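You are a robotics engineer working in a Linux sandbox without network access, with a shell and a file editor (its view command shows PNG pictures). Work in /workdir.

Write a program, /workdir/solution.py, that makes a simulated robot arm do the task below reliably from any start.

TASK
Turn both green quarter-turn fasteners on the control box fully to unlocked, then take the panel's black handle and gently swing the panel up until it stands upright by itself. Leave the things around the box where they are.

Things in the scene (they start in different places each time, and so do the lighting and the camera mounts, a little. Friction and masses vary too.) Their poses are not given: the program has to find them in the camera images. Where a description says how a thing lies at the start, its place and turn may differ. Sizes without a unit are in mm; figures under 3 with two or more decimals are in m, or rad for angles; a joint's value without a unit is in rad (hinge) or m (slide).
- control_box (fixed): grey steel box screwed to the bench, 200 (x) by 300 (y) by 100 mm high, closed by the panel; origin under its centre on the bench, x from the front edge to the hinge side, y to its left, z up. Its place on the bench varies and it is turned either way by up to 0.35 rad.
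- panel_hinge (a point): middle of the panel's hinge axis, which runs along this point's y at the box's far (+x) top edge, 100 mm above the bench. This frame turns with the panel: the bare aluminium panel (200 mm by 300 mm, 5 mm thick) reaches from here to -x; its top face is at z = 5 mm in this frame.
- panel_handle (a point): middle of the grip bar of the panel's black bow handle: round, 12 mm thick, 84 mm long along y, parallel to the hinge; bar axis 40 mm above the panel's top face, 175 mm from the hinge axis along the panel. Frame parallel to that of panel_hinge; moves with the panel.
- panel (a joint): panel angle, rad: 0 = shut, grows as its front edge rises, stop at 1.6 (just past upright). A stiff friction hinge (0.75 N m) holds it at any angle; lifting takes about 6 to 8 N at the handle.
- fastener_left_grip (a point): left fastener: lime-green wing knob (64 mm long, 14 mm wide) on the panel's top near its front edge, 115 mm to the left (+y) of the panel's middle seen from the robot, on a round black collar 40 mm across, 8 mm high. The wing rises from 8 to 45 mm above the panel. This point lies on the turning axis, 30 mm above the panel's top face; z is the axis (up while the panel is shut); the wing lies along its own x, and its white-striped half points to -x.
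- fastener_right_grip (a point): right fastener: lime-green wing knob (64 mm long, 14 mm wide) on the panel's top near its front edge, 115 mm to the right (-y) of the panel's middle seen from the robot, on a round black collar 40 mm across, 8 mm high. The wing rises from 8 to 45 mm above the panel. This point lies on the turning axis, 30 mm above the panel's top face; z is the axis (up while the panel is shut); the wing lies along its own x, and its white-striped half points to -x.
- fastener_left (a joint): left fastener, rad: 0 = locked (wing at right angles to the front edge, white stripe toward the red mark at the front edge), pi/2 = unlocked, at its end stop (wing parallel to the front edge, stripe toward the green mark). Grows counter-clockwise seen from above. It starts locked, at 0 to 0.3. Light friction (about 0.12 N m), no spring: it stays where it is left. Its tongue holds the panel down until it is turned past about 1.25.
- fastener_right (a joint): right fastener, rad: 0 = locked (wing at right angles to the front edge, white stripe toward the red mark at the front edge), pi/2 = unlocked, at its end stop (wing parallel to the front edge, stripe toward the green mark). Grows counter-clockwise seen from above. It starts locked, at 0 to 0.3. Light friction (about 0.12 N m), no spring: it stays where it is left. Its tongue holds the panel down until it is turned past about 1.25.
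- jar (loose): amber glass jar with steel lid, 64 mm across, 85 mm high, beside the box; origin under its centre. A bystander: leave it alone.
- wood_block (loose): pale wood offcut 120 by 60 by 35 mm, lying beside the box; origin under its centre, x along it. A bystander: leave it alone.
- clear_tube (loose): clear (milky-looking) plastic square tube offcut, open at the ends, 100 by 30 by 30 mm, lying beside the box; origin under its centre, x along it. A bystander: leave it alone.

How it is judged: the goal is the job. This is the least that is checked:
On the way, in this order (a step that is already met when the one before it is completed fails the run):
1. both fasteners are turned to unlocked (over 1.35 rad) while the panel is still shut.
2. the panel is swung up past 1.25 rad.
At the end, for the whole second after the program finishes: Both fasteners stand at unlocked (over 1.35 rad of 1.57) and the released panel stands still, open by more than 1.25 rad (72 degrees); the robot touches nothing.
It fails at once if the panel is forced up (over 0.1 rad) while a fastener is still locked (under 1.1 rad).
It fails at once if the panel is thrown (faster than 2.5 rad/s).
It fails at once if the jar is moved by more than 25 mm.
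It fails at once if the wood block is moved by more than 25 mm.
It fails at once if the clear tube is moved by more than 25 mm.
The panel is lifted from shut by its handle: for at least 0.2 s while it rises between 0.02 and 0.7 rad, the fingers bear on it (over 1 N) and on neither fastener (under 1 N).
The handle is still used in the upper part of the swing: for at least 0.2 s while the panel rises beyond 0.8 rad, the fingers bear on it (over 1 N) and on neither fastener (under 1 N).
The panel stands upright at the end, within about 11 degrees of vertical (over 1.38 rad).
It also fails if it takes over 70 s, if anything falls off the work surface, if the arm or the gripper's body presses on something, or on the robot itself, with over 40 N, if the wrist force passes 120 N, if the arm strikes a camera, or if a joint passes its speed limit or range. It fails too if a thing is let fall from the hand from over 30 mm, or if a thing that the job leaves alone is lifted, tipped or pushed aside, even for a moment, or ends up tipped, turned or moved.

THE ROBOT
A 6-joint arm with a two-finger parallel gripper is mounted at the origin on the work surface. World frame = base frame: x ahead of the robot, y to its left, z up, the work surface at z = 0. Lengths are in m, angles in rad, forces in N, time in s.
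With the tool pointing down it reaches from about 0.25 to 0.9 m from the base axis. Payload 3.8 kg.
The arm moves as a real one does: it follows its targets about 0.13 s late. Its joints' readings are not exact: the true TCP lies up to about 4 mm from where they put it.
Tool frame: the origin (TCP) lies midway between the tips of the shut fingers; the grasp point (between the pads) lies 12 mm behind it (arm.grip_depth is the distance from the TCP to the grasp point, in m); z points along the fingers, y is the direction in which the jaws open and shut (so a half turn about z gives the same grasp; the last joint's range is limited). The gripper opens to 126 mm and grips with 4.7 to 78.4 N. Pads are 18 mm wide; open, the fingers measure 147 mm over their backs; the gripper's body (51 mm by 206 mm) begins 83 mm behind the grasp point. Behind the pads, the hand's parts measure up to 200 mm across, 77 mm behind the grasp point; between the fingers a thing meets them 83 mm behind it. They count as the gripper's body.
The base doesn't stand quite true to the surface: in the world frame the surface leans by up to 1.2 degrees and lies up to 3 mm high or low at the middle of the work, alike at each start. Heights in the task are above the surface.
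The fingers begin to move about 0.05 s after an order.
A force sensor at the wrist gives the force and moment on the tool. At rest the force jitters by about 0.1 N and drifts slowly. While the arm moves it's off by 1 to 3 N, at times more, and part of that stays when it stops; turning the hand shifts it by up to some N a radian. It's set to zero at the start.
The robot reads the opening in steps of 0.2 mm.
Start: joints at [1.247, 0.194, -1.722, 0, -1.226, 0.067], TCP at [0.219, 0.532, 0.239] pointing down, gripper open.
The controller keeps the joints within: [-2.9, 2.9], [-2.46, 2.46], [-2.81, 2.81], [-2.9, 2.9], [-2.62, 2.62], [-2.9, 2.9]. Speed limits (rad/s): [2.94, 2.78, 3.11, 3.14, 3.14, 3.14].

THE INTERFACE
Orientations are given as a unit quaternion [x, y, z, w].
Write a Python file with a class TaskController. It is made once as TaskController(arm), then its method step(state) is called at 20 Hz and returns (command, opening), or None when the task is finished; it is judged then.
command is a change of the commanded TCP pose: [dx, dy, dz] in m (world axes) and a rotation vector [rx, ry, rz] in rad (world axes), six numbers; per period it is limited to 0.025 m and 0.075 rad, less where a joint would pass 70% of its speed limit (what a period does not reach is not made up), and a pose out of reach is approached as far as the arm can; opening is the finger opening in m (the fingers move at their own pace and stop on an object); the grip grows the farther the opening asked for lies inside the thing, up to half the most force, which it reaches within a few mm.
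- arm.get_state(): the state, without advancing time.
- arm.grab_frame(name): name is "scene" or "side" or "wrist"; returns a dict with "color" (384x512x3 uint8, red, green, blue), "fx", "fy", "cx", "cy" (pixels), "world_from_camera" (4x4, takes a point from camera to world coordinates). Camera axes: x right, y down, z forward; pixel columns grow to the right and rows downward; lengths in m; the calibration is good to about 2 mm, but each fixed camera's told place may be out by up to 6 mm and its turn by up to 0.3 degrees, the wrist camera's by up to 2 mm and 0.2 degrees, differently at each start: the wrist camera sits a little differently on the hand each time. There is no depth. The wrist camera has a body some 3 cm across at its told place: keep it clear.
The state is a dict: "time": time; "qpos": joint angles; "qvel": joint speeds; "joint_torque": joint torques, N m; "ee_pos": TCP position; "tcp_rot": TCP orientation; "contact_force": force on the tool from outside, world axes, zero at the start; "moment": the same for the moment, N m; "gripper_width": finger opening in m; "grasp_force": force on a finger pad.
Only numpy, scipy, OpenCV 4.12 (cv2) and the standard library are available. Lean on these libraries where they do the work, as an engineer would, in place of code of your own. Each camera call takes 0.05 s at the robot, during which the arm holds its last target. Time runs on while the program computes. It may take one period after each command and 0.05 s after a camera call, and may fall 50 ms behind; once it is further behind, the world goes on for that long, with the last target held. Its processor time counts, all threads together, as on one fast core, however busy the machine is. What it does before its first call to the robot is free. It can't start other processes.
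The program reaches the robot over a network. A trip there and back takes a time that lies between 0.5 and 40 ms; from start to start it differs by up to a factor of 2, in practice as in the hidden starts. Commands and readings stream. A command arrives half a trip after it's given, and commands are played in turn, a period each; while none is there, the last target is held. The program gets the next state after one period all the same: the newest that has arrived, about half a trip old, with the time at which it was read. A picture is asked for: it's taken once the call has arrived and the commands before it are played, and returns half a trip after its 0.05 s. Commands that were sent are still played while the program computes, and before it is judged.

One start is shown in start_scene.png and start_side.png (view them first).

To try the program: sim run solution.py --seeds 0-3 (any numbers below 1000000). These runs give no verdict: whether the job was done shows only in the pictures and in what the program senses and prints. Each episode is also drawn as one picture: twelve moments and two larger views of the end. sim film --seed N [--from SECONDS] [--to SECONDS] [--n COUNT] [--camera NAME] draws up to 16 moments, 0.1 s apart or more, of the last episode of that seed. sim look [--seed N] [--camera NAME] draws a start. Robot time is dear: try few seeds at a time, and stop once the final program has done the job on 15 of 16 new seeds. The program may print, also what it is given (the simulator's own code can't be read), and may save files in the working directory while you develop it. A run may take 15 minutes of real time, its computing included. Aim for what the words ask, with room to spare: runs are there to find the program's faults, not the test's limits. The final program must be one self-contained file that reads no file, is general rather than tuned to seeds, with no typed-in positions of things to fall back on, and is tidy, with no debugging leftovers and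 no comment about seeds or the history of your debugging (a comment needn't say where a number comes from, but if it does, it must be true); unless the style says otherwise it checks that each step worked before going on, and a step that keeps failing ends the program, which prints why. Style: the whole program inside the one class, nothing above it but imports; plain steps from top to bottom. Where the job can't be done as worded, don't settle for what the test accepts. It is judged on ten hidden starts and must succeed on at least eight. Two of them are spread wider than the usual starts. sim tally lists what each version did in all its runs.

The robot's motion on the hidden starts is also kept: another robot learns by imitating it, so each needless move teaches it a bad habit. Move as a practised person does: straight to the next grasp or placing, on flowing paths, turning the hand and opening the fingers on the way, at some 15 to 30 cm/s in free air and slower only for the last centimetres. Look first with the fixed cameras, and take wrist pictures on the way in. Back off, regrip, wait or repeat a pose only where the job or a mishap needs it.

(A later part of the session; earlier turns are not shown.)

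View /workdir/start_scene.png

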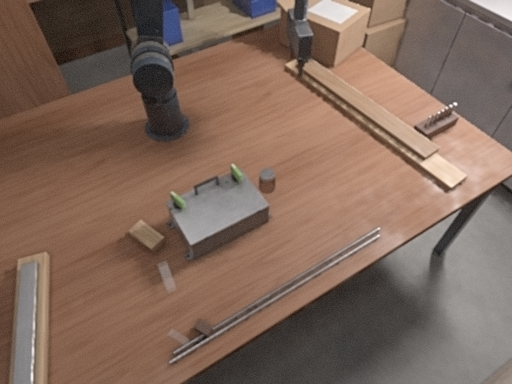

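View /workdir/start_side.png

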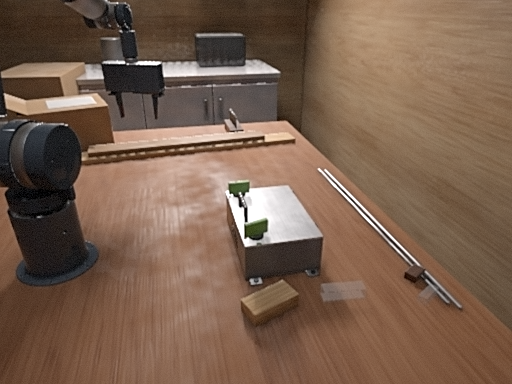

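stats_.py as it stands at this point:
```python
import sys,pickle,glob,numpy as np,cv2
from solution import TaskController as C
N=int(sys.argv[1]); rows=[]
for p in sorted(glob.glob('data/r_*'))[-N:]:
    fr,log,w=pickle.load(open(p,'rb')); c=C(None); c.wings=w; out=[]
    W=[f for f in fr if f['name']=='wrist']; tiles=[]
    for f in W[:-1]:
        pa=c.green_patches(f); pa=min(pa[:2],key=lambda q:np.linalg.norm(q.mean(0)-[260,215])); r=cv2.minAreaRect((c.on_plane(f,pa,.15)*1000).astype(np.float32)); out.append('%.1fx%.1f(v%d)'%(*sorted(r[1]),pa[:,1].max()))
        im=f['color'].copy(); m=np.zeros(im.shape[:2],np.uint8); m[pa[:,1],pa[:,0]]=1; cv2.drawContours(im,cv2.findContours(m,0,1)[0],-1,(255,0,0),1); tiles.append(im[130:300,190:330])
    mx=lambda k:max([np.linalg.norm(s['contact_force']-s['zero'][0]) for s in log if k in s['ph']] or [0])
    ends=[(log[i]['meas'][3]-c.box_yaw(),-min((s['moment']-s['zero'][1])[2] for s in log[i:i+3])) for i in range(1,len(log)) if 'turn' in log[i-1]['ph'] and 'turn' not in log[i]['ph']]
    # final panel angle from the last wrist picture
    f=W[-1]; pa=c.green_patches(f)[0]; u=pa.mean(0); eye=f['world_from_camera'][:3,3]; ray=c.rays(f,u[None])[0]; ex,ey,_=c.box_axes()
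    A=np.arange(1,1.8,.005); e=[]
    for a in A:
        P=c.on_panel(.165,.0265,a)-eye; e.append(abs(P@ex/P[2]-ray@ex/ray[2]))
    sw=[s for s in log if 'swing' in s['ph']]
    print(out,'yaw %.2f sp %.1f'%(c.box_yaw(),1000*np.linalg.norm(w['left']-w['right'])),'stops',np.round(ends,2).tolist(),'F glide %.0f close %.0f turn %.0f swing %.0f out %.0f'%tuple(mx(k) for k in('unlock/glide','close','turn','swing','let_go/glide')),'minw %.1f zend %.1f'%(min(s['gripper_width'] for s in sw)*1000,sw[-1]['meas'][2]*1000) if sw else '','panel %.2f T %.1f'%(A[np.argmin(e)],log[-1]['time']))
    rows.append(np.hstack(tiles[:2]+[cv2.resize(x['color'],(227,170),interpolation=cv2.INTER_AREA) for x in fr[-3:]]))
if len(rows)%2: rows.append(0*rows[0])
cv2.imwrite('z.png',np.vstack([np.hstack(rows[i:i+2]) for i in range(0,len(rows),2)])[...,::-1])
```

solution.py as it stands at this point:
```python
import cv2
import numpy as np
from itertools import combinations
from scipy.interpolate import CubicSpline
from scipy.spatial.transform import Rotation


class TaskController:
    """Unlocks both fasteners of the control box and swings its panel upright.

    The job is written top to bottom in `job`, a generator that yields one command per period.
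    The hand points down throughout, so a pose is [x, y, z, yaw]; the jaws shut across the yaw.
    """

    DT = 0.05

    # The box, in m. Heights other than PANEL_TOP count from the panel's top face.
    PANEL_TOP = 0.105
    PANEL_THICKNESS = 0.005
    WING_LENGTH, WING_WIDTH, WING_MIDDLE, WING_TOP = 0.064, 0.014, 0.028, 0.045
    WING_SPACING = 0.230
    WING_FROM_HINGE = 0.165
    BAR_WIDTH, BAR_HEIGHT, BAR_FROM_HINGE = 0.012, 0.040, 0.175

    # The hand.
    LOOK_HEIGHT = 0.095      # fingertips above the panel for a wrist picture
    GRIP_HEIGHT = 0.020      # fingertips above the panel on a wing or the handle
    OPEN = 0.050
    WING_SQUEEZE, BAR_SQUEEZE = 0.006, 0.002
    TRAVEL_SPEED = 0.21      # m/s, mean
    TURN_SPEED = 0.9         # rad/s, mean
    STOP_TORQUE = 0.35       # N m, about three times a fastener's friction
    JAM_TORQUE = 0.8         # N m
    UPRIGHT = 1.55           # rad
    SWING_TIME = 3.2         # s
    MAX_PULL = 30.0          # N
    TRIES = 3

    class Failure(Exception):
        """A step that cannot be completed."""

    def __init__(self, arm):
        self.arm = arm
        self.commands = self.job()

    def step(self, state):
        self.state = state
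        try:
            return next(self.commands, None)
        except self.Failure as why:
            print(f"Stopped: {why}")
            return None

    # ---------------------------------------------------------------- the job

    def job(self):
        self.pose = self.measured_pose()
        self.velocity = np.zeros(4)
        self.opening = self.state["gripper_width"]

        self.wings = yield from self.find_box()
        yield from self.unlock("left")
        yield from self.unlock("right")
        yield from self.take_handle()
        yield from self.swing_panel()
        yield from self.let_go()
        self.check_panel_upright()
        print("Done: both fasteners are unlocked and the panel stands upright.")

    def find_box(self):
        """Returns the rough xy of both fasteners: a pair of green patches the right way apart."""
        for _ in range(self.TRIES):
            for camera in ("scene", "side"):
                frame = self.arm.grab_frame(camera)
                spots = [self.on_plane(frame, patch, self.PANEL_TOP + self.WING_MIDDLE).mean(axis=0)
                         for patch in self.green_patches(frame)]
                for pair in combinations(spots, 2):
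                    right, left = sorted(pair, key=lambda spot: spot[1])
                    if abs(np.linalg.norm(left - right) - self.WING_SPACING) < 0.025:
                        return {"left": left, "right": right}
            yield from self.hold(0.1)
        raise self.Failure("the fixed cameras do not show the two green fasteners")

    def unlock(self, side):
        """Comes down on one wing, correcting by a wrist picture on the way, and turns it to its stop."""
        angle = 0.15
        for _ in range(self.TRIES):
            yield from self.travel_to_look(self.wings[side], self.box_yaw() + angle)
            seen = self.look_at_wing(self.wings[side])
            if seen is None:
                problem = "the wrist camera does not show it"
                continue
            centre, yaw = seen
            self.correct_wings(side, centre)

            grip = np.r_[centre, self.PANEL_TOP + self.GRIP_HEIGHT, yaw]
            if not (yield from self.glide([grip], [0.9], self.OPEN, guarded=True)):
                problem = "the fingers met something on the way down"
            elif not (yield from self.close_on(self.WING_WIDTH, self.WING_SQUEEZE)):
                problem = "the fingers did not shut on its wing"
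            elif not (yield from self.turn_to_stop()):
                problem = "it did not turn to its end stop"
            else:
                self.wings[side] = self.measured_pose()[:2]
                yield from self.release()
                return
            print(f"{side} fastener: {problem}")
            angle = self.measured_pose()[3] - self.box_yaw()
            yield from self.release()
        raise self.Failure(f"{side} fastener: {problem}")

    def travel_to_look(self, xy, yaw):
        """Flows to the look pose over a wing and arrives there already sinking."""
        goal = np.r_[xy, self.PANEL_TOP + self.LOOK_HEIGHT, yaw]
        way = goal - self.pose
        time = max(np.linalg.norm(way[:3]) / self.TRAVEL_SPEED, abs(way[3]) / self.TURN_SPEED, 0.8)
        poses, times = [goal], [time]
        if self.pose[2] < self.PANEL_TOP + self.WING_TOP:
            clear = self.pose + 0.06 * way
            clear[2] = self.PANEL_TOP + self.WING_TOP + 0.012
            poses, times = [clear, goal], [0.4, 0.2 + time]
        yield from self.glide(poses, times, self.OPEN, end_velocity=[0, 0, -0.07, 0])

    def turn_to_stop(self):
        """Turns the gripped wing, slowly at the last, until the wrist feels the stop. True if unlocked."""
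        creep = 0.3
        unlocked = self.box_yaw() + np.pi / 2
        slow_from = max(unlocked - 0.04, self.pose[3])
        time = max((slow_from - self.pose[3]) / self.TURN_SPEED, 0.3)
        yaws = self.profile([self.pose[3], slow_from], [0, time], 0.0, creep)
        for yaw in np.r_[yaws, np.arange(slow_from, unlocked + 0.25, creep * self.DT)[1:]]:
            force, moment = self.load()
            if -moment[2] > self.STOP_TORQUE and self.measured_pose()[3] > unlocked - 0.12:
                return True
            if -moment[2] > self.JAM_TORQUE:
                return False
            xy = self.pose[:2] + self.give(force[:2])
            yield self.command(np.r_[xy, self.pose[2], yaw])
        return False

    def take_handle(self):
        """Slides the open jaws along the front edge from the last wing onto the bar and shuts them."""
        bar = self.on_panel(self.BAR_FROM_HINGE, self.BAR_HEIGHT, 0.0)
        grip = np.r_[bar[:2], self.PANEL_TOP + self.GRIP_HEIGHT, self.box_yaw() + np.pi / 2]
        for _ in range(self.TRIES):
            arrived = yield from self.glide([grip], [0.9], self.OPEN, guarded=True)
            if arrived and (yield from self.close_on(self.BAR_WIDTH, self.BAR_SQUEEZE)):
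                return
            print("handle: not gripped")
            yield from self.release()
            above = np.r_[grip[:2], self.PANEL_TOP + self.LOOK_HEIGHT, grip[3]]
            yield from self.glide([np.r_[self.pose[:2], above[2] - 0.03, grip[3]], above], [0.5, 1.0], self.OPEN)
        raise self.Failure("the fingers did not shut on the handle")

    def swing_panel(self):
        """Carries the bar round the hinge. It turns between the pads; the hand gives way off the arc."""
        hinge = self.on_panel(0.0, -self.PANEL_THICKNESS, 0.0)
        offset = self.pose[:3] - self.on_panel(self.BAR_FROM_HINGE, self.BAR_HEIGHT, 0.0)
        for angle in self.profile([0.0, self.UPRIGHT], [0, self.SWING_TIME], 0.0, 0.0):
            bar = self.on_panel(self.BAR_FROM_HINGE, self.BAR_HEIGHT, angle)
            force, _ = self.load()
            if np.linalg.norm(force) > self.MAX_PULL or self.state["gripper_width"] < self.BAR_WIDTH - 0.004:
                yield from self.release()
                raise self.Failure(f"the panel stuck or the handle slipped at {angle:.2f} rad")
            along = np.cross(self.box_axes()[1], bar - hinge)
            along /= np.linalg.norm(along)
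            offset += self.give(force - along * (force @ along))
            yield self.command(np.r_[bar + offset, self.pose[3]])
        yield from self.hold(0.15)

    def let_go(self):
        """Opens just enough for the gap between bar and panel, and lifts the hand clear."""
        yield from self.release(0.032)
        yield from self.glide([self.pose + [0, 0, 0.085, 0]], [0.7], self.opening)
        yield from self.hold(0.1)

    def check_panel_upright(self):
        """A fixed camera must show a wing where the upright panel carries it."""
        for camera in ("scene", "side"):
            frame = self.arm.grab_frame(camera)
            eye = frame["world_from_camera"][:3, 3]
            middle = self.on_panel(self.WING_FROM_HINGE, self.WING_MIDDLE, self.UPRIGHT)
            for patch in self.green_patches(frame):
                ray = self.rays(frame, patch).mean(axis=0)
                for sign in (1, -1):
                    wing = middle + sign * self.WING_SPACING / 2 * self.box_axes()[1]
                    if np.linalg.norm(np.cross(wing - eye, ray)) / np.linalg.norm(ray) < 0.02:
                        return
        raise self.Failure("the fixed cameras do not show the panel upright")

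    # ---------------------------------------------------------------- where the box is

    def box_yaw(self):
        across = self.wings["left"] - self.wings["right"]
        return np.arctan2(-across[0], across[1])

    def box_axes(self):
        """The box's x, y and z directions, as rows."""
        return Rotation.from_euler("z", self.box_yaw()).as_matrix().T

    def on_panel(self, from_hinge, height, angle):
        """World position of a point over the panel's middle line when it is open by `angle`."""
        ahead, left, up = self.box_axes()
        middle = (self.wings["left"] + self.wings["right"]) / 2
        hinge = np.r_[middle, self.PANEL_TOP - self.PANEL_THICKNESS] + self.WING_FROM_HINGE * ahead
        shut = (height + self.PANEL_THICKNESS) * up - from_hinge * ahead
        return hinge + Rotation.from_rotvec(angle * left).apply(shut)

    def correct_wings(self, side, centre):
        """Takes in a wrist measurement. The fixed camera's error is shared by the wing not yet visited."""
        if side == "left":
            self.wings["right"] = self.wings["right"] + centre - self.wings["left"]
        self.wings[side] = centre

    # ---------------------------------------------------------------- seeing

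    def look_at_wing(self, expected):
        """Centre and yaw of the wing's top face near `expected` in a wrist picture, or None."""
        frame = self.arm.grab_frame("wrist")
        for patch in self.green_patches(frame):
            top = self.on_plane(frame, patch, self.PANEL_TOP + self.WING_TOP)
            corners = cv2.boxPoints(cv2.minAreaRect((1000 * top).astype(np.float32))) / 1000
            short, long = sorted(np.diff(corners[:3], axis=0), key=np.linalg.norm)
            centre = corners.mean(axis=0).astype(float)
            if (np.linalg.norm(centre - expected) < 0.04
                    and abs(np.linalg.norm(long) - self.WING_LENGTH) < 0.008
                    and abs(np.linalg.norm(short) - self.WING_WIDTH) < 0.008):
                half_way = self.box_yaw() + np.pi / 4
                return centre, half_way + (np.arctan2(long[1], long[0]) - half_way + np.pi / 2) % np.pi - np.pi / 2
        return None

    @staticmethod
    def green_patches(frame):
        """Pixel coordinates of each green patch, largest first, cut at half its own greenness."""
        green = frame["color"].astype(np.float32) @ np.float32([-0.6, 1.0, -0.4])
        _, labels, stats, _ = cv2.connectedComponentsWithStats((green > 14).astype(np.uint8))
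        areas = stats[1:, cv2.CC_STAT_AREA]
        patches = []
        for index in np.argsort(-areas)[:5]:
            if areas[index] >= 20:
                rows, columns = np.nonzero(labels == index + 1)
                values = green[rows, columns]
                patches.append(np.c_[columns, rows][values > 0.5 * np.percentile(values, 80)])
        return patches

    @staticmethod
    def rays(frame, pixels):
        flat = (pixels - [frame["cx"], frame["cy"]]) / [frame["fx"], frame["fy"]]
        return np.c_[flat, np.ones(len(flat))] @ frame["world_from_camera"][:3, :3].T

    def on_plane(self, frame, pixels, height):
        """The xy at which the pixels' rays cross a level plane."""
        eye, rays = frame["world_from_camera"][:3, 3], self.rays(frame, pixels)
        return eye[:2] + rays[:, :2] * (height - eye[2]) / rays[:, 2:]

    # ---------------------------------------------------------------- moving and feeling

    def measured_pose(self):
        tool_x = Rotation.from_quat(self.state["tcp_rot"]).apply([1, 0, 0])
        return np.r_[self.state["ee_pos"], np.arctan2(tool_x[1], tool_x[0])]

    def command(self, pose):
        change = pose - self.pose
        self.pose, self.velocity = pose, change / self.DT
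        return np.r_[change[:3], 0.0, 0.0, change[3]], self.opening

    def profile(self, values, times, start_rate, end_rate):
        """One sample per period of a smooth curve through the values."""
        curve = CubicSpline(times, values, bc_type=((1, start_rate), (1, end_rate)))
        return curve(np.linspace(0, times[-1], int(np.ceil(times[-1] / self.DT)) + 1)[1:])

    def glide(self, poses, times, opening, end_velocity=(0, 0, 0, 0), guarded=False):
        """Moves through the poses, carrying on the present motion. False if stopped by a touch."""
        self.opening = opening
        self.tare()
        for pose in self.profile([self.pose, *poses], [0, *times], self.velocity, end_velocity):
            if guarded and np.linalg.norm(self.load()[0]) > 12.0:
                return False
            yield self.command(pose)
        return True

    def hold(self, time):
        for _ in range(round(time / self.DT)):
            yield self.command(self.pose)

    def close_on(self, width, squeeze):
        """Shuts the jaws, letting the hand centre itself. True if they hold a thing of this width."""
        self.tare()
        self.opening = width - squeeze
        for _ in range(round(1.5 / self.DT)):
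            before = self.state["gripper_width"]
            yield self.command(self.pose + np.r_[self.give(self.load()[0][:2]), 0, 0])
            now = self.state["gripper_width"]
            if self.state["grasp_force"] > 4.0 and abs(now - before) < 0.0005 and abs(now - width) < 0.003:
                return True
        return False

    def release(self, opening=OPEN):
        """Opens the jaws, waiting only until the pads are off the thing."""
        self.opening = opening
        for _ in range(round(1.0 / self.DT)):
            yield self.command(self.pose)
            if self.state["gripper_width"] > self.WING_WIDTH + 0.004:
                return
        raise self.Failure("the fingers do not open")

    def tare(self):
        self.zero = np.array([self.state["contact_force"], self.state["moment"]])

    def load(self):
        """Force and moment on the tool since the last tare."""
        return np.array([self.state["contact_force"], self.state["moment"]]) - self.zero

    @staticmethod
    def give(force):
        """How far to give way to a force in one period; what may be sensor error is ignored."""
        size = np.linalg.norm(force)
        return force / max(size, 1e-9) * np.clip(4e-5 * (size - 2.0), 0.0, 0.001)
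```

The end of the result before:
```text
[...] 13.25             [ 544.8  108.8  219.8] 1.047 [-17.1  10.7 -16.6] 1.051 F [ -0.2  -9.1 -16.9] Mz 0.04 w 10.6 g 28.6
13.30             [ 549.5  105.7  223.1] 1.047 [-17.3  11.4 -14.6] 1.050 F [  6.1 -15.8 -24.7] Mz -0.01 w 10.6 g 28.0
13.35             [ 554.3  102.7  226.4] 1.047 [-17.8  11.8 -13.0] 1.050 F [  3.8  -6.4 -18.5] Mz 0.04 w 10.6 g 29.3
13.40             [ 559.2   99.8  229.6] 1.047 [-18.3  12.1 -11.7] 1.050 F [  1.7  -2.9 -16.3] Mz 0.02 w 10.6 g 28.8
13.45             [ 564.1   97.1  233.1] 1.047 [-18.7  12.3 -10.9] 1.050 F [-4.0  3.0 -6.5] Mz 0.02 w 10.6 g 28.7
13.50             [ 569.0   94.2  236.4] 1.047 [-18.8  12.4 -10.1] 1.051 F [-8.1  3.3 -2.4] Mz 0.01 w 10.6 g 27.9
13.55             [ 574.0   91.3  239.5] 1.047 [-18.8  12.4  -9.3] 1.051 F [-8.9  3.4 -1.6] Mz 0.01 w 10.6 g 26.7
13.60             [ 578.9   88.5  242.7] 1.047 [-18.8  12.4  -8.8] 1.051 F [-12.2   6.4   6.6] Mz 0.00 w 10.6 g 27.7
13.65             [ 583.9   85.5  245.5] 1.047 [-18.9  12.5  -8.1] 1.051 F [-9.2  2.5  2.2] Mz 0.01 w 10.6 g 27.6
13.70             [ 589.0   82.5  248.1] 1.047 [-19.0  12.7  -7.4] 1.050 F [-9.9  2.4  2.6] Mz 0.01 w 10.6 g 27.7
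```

```bash
cd /workdir; cat > solution.py <<'E'
from itertools import combinations

import cv2
import numpy as np
from scipy.interpolate import CubicSpline
from scipy.spatial.transform import Rotation


class TaskController:
    """Unlocks both fasteners of the control box and swings its panel upright.

    The job is written top to bottom in `job`, a generator that yields one command per period.
    The hand points down throughout, so a pose is [x, y, z, yaw]; the jaws shut across the yaw.
    Units are m, rad, N and s.
    """

    DT = 0.05
    TRIES = 3

    # The box. PANEL_TOP counts from the bench, the other heights from the panel's top face.
    PANEL_TOP, PANEL_THICKNESS = 0.105, 0.005
    WING_LENGTH, WING_WIDTH, WING_MIDDLE, WING_TOP = 0.064, 0.014, 0.028, 0.045
    WING_SPACING, WING_FROM_HINGE = 0.230, 0.165
    BAR_WIDTH, BAR_HEIGHT, BAR_FROM_HINGE = 0.012, 0.040, 0.175
    UPRIGHT = 1.55

    # The hand.
    LOOK_HEIGHT = 0.095                       # fingertips above the panel for a wrist picture
    GRIP_HEIGHT = 0.020                       # fingertips above the shut panel when gripping
    WING_OPEN, WING_SQUEEZE = 0.050, 0.006
    BAR_OPEN, BAR_SQUEEZE = 0.036, 0.002      # a finger must fit between bar and panel
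    TRAVEL_SPEED, TURN_SPEED, SWING_SPEED = 0.21, 0.9, 0.45   # means over a move
    CREEP_SPEED = 0.25                        # turning the last bit up to a fastener's stop
    STOP_TORQUE, JAM_TORQUE = 0.35, 0.8
    TOUCH_FORCE, MAX_LIFT_FORCE = 12.0, 30.0

    class Failure(Exception):
        """A step that cannot be completed."""

    def __init__(self, arm):
        self.arm = arm
        self.commands = self.job()

    def step(self, state):
        self.state = state
        try:
            return next(self.commands, None)
        except self.Failure as why:
            print(f"Stopped: {why}")
            return None

    # ---------------------------------------------------------------- the job

    def job(self):
        self.pose = self.measured_pose()
        self.velocity = np.zeros(4)
        self.opening = self.state["gripper_width"]
        self.panel_angle = 0.0

        self.wings = yield from self.find_box()
        yield from self.unlock("left")
        yield from self.unlock("right")
        yield from self.open_panel()
        self.check_panel_upright()
        print("Done: both fasteners are unlocked and the panel stands upright.")

    def find_box(self):
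        """Returns the rough xy of both fasteners: two green patches the right distance apart."""
        for _ in range(self.TRIES):
            for camera in ("scene", "side"):
                frame = self.arm.grab_frame(camera)
                spots = [self.on_plane(frame, patch, self.PANEL_TOP + self.WING_MIDDLE).mean(axis=0)
                         for patch in self.green_patches(frame)]
                for pair in combinations(spots, 2):
                    right, left = sorted(pair, key=lambda spot: spot[1])
                    if abs(np.linalg.norm(left - right) - self.WING_SPACING) < 0.035:
                        return {"left": left, "right": right}
            yield from self.hold(0.1)
        raise self.Failure("the fixed cameras do not show the two green fasteners")

    def unlock(self, side):
        """Comes down on one wing, correcting by a wrist picture on the way, and turns it to its stop."""
        yaw = self.box_yaw() + 0.15   # the middle of the locked range
        for attempt in range(self.TRIES):
            height = self.PANEL_TOP + self.LOOK_HEIGHT + 0.02 * attempt
            yield from self.travel(np.r_[self.wings[side], height, yaw])
            seen = self.look_at_wing(self.wings[side])
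            if seen is None:
                problem = "the wrist camera does not show it"
            else:
                centre, yaw = seen
                self.correct_wings(side, centre)
                grip = np.r_[centre, self.PANEL_TOP + self.GRIP_HEIGHT, yaw]
                if not (yield from self.glide([grip], [0.9], guarded=True)):
                    problem = "the fingers met something on the way down"
                elif not (yield from self.close_on(self.WING_WIDTH, self.WING_SQUEEZE)):
                    problem = "the fingers did not shut on its wing"
                elif not (yield from self.turn_to_stop()):
                    problem = "it did not turn to its end stop"
                else:
                    self.wings[side] = self.measured_pose()[:2]
                    yield from self.release(self.WING_OPEN if side == "left" else self.BAR_OPEN)
                    return
            print(f"{side} fastener: {problem}")
            yaw = self.pose[3]
            yield from self.release(self.WING_OPEN)
        raise self.Failure(f"{side} fastener: {problem}")

    def travel(self, goal):
        """Flows to a pose over a wing, first rising clear if need be, and arrives already sinking."""
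        way = goal - self.pose
        time = max(np.linalg.norm(way[:3]) / self.TRAVEL_SPEED, abs(way[3]) / self.TURN_SPEED, 0.8)
        poses, times = [goal], [time]
        clear_height = self.PANEL_TOP + self.WING_TOP + 0.012
        if self.pose[2] < clear_height:
            clear = self.pose + 0.06 * way
            clear[2] = clear_height
            poses, times = [clear, goal], [0.4, 0.2 + time]
        self.opening = self.WING_OPEN
        yield from self.glide(poses, times, end_velocity=(0, 0, -0.07, 0))

    def turn_to_stop(self):
        """Turns the gripped wing, slowly at the last. True once the wrist feels the unlocked stop."""
        unlocked = self.box_yaw() + np.pi / 2
        slow_from = max(unlocked - 0.03, self.pose[3] + 0.02)
        time = max((slow_from - self.pose[3]) / self.TURN_SPEED, 0.2)
        turn = self.profile([self.pose[3], slow_from], [0, time], 0.0, self.CREEP_SPEED)
        creep = np.arange(slow_from, unlocked + 0.25, self.CREEP_SPEED * self.DT)[1:]
        for yaw in np.r_[turn, creep]:
            force, moment = self.load()
            if -moment[2] > self.STOP_TORQUE and self.measured_pose()[3] > unlocked - 0.15:
                return True
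            if -moment[2] > self.JAM_TORQUE:
                return False
            yield self.command(np.r_[self.pose[:3] + self.give(force), yaw])
        return False

    def open_panel(self):
        """Takes the handle, swings the panel up and lets go.

        From the last wing the open jaws slide straight along the front edge onto the bar.
        After a mishap they come down on it from above, wherever the panel was left.
        """
        for _ in range(self.TRIES):
            grip = np.r_[self.fingertips_on_bar(self.panel_angle), self.box_yaw() + np.pi / 2]
            if not (yield from self.glide([grip], [0.9], guarded=True)):
                problem = "the fingers met something on the way to the handle"
            elif not (yield from self.close_on(self.BAR_WIDTH, self.BAR_SQUEEZE)):
                problem = "the fingers did not shut on the handle"
            elif not (yield from self.swing_panel()):
                problem = f"it stuck or the handle slipped at {self.panel_angle:.2f} rad"
            else:
                yield from self.let_go()
                return
            print(f"panel: {problem}")
            yield from self.let_go()
        raise self.Failure(f"panel: {problem}")

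    def swing_panel(self):
        """Carries the bar round the hinge; it turns between the pads. True if held all the way up."""
        offset = self.pose[:3] - self.fingertips_on_bar(self.panel_angle)
        time = max((self.UPRIGHT - self.panel_angle) / self.SWING_SPEED, 0.5)
        angles = self.profile([self.panel_angle, self.UPRIGHT], [0, time], 0.0, 0.0)
        arc = np.array([self.fingertips_on_bar(angle) for angle in angles])
        tangents = np.gradient(arc, axis=0)
        tangents /= np.linalg.norm(tangents, axis=1, keepdims=True)
        for point, tangent in zip(arc, tangents):
            force, _ = self.load()
            if -force @ tangent > self.MAX_LIFT_FORCE or self.state["grasp_force"] < 2.0:
                return False
            self.panel_angle = angles[np.argmin(np.linalg.norm(arc - self.state["ee_pos"], axis=1))]
            offset += self.give(force - tangent * (force @ tangent))
            yield self.command(np.r_[point + offset, self.pose[3]])
        yield from self.hold(0.1)
        return True

    def let_go(self):
        """Opens the jaws and lifts the hand clear of handle and panel."""
        yield from self.release(self.BAR_OPEN)
        yield from self.glide([self.pose + [0, 0, 0.085, 0]], [0.7])

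    def check_panel_upright(self):
        """The wrist camera must show the left wing where the upright panel carries it."""
        ahead, left, _ = self.box_axes()
        wing = self.on_panel(self.WING_FROM_HINGE, self.WING_MIDDLE, np.pi / 2) + self.WING_SPACING / 2 * left
        for _ in range(self.TRIES):
            frame = self.arm.grab_frame("wrist")
            for patch in self.green_patches(frame):
                error = self.on_plane(frame, patch, wing[2]).mean(axis=0) - wing[:2]
                if abs(error @ ahead[:2]) < 0.02 and abs(error @ left[:2]) < 0.04:
                    return
        raise self.Failure("the wrist camera does not show the panel upright")

    # ---------------------------------------------------------------- where the box is

    def box_yaw(self):
        across = self.wings["left"] - self.wings["right"]
        return np.arctan2(-across[0], across[1])

    def box_axes(self):
        """The box's x, y and z directions, as rows."""
        return Rotation.from_euler("z", self.box_yaw()).as_matrix().T

    def on_panel(self, from_hinge, height, angle):
        """World position of a point over the panel's middle line when it is open by `angle`."""
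        ahead, left, up = self.box_axes()
        middle = (self.wings["left"] + self.wings["right"]) / 2
        hinge = np.r_[middle, self.PANEL_TOP - self.PANEL_THICKNESS] + self.WING_FROM_HINGE * ahead
        shut = (height + self.PANEL_THICKNESS) * up - from_hinge * ahead
        return hinge + Rotation.from_rotvec(angle * left).apply(shut)

    def fingertips_on_bar(self, angle):
        bar = self.on_panel(self.BAR_FROM_HINGE, self.BAR_HEIGHT, angle)
        return bar - [0, 0, self.BAR_HEIGHT - self.GRIP_HEIGHT]

    def correct_wings(self, side, centre):
        """Takes in a wrist measurement. The wing not yet visited shares the fixed camera's error."""
        if side == "left":
            self.wings["right"] = self.wings["right"] + centre - self.wings["left"]
        self.wings[side] = centre

    # ---------------------------------------------------------------- seeing

    def look_at_wing(self, expected):
        """Centre and yaw of the wing's top face near `expected` in a wrist picture, or None."""
        frame = self.arm.grab_frame("wrist")
        for patch in self.green_patches(frame):
            top = self.on_plane(frame, patch, self.PANEL_TOP + self.WING_TOP)
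            corners = cv2.boxPoints(cv2.minAreaRect(np.float32(1000 * top))).astype(float) / 1000
            short, long = sorted(np.diff(corners[:3], axis=0), key=np.linalg.norm)
            centre = corners.mean(axis=0)
            if (np.linalg.norm(centre - expected) < 0.04
                    and abs(np.linalg.norm(long) - self.WING_LENGTH) < 0.008
                    and abs(np.linalg.norm(short) - self.WING_WIDTH) < 0.008):
                lowest = self.box_yaw() - np.pi / 4
                return centre, lowest + (np.arctan2(long[1], long[0]) - lowest) % np.pi
        return None

    @staticmethod
    def green_patches(frame):
        """Pixel coordinates of the green patches, largest first, each cut at half its own greenness."""
        green = frame["color"].astype(np.float32) @ np.float32([-0.6, 1.0, -0.4])
        _, labels, stats, _ = cv2.connectedComponentsWithStats((green > 14).astype(np.uint8))
        areas = stats[1:, cv2.CC_STAT_AREA]
        patches = []
        for index in np.argsort(-areas)[:5]:
            if areas[index] >= 12:
                rows, columns = np.nonzero(labels == index + 1)
                values = green[rows, columns]
                patches.append(np.c_[columns, rows][values > 0.5 * np.percentile(values, 80)])
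        return patches

    @staticmethod
    def on_plane(frame, pixels, height):
        """The xy at which the pixels' rays cross a level plane."""
        camera = frame["world_from_camera"]
        flat = (pixels - [frame["cx"], frame["cy"]]) / [frame["fx"], frame["fy"]]
        rays = np.c_[flat, np.ones(len(flat))] @ camera[:3, :3].T
        return camera[:2, 3] + rays[:, :2] * (height - camera[2, 3]) / rays[:, 2:]

    # ---------------------------------------------------------------- moving and feeling

    def measured_pose(self):
        tool_x = Rotation.from_quat(self.state["tcp_rot"]).apply([1, 0, 0])
        return np.r_[self.state["ee_pos"], np.arctan2(tool_x[1], tool_x[0])]

    def command(self, pose):
        change = pose - self.pose
        self.pose, self.velocity = pose, change / self.DT
        return np.r_[change[:3], 0.0, 0.0, change[3]], self.opening

    def profile(self, values, times, start_rate, end_rate):
        """One sample per period of a smooth curve through the values."""
        curve = CubicSpline(times, values, bc_type=((1, start_rate), (1, end_rate)))
        return curve(np.linspace(0, times[-1], int(np.ceil(times[-1] / self.DT)) + 1)[1:])

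    def glide(self, poses, times, end_velocity=(0, 0, 0, 0), guarded=False):
        """Moves through the poses, carrying on the present motion. False if stopped by a touch."""
        self.tare()
        for pose in self.profile([self.pose, *poses], [0, *times], self.velocity, end_velocity):
            if guarded and np.linalg.norm(self.load()[0]) > self.TOUCH_FORCE:
                for back in np.linspace(self.pose, self.measured_pose(), 3)[1:]:
                    yield self.command(back)
                return False
            yield self.command(pose)
        return True

    def hold(self, time):
        for _ in range(round(time / self.DT)):
            yield self.command(self.pose)

    def close_on(self, width, squeeze):
        """Shuts the jaws, letting the hand centre itself. True if they hold a thing of this width."""
        self.tare()
        self.opening = width - squeeze
        for _ in range(round(1.0 / self.DT)):
            before = self.state["gripper_width"]
            yield self.command(self.pose + np.r_[self.give(self.load()[0]), 0])
            now = self.state["gripper_width"]
            if self.state["grasp_force"] > 4.0 and abs(now - before) < 0.0005 and abs(now - width) < 0.003:
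                return True
        return False

    def release(self, opening):
        """Opens the jaws, waiting only until the pads are off the thing."""
        self.opening = opening
        for _ in range(round(1.0 / self.DT)):
            yield self.command(self.pose)
            if self.state["gripper_width"] > self.WING_WIDTH + 0.004:
                return
        raise self.Failure("the fingers do not open")

    def tare(self):
        self.zero = np.array([self.state["contact_force"], self.state["moment"]])

    def load(self):
        """Force and moment on the tool since the last tare."""
        return np.array([self.state["contact_force"], self.state["moment"]]) - self.zero

    @staticmethod
    def give(force):
        """How far to give way to a force in one period; the first 3 N may be sensor error."""
        size = np.linalg.norm(force)
        return force / max(size, 1e-9) * np.clip(3e-5 * (size - 3.0), 0.0, 0.001)
E
python3 - <<'E'
s=open('stats_.py').read()
s=s.replace("for f in W[:-1]:","for f in W[:-2]:").replace("ray=c.rays(f,u[None])[0]","ray=np.r_[c.on_plane(f,u[None],0)[0],0]-eye")
open('stats_.py','w').write(s)
E
cat solution.py devtail.py > dev.py; sim run dev.py --seeds 41,55,7,31; python3 stats_.py 4
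```

```text
seed 41: ran (17.56 s)
  peaks (forces smoothed over 0.04 s; joint_speed as a share of its limit): {'wrist_N': 24.11, 'joint_speed': 0.41}
  printed:
    look (array([0.4121, 0.1541]), array([ 11.6, -12.9]), np.float64(0.272))
    look (array([ 0.5226, -0.0465]), array([-6.4,  8.9]), np.float64(0.011))
    Done: both fasteners are unlocked and the panel stands upright.
    wings {'left': array([0.41091341, 0.1556246 ]), 'right': array([ 0.52058313, -0.04497522])} yaw 0.5003129845114862 sp 0.22862138928102047
    data/r_1799218838016130491.pkl
seed 55: ran (17.81 s)
  peaks (forces smoothed over 0.04 s; joint_speed as a share of its limit): {'wrist_N': 25.03, 'joint_speed': 0.4}
  printed:
    look (array([0.5573, 0.2331]), array([-7.6,  5.5]), np.float64(0.17))
    look (array([0.4425, 0.0339]), array([1.7, 1. ]), np.float64(0.179))
    Done: both fasteners are unlocked and the panel stands upright.
    wings {'left': array([0.55693537, 0.23344446]), 'right': array([0.44253785, 0.03537122])} yaw -0.5237497738073131 sp 0.22873522755698858
    data/r_1799218837661756648.pkl
seed 7: ran (16.86 s)
  peaks (forces smoothed over 0.04 s; joint_speed as a share of its limit): {'wrist_N': 32.55, 'joint_speed': 0.4}
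  printed:
    look (array([0.4781, 0.3241]), array([  4.9, -13.1]), np.float64(0.303))
    look (array([0.4985, 0.0956]), array([-2. ,  4.6]), np.float64(0.244))
    Done: both fasteners are unlocked and the panel stands upright.
    wings {'left': array([0.47893416, 0.32425732]), 'right': array([0.49892711, 0.09541495])} yaw 0.08714433984541928 sp 0.22971405887341698
    data/r_1799218837939027629.pkl
seed 31: ran (19.11 s)
  peaks (forces smoothed over 0.04 s; joint_speed as a share of its limit): {'wrist_N': 24.04, 'joint_speed': 0.4}
  printed:
    look (array([ 0.5079, -0.0997]), array([1.5, 1.2]), np.float64(0.077))
    look (array([ 0.4514, -0.3223]), array([-1.4,  2.5]), np.float64(0.086))
    Done: both fasteners are unlocked and the panel stands upright.
    wings {'left': array([ 0.50727639, -0.09582606]), 'right': array([ 0.45038622, -0.31966024])} yaw -0.2488921201588664 sp 0.23095071245805351
    data/r_1799218839188246374.pkl
seed 7 drawn, picture: /workdir/pics/film_12_7.png
seed 31 drawn, picture: /workdir/pics/film_12_31.png
seed 41 drawn, picture: /workdir/pics/film_12_41.png
seed 55 drawn, picture: /workdir/pics/film_12_55.png
4 run
['14.0x64.3(v246)', '14.1x63.6(v241)'] yaw -0.52 sp 228.7 stops [[1.59, 0.79], [1.6, 0.66]] F glide 1 close 27 turn 22 swing 28 out 2 minw 10.6 zend 256.6 panel 1.53 T 16.3
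['14.6x64.7(v234)', '14.1x64.2(v243)'] yaw 0.09 sp 229.7 stops [[1.59, 0.74], [1.59, 0.72]] F glide 2 close 13 turn 13 swing 35 out 2 minw 10.6 zend 258.1 panel 1.53 T 15.3
['14.7x65.8(v242)', '14.3x65.0(v239)'] yaw 0.50 sp 228.6 stops [[1.59, 0.66], [1.59, 0.77]] F glide 2 close 19 turn 26 swing 22 out 2 minw 10.6 zend 257.5 panel 1.54 T 16.1
['14.2x63.1(v237)', '14.3x63.7(v240)'] yaw -0.25 sp 231.0 stops [[1.59, 0.83], [1.59, 0.75]] F glide 2 close 41 turn 15 swing 22 out 2 minw 10.6 zend 253.5 panel 1.58 T 17.6
```

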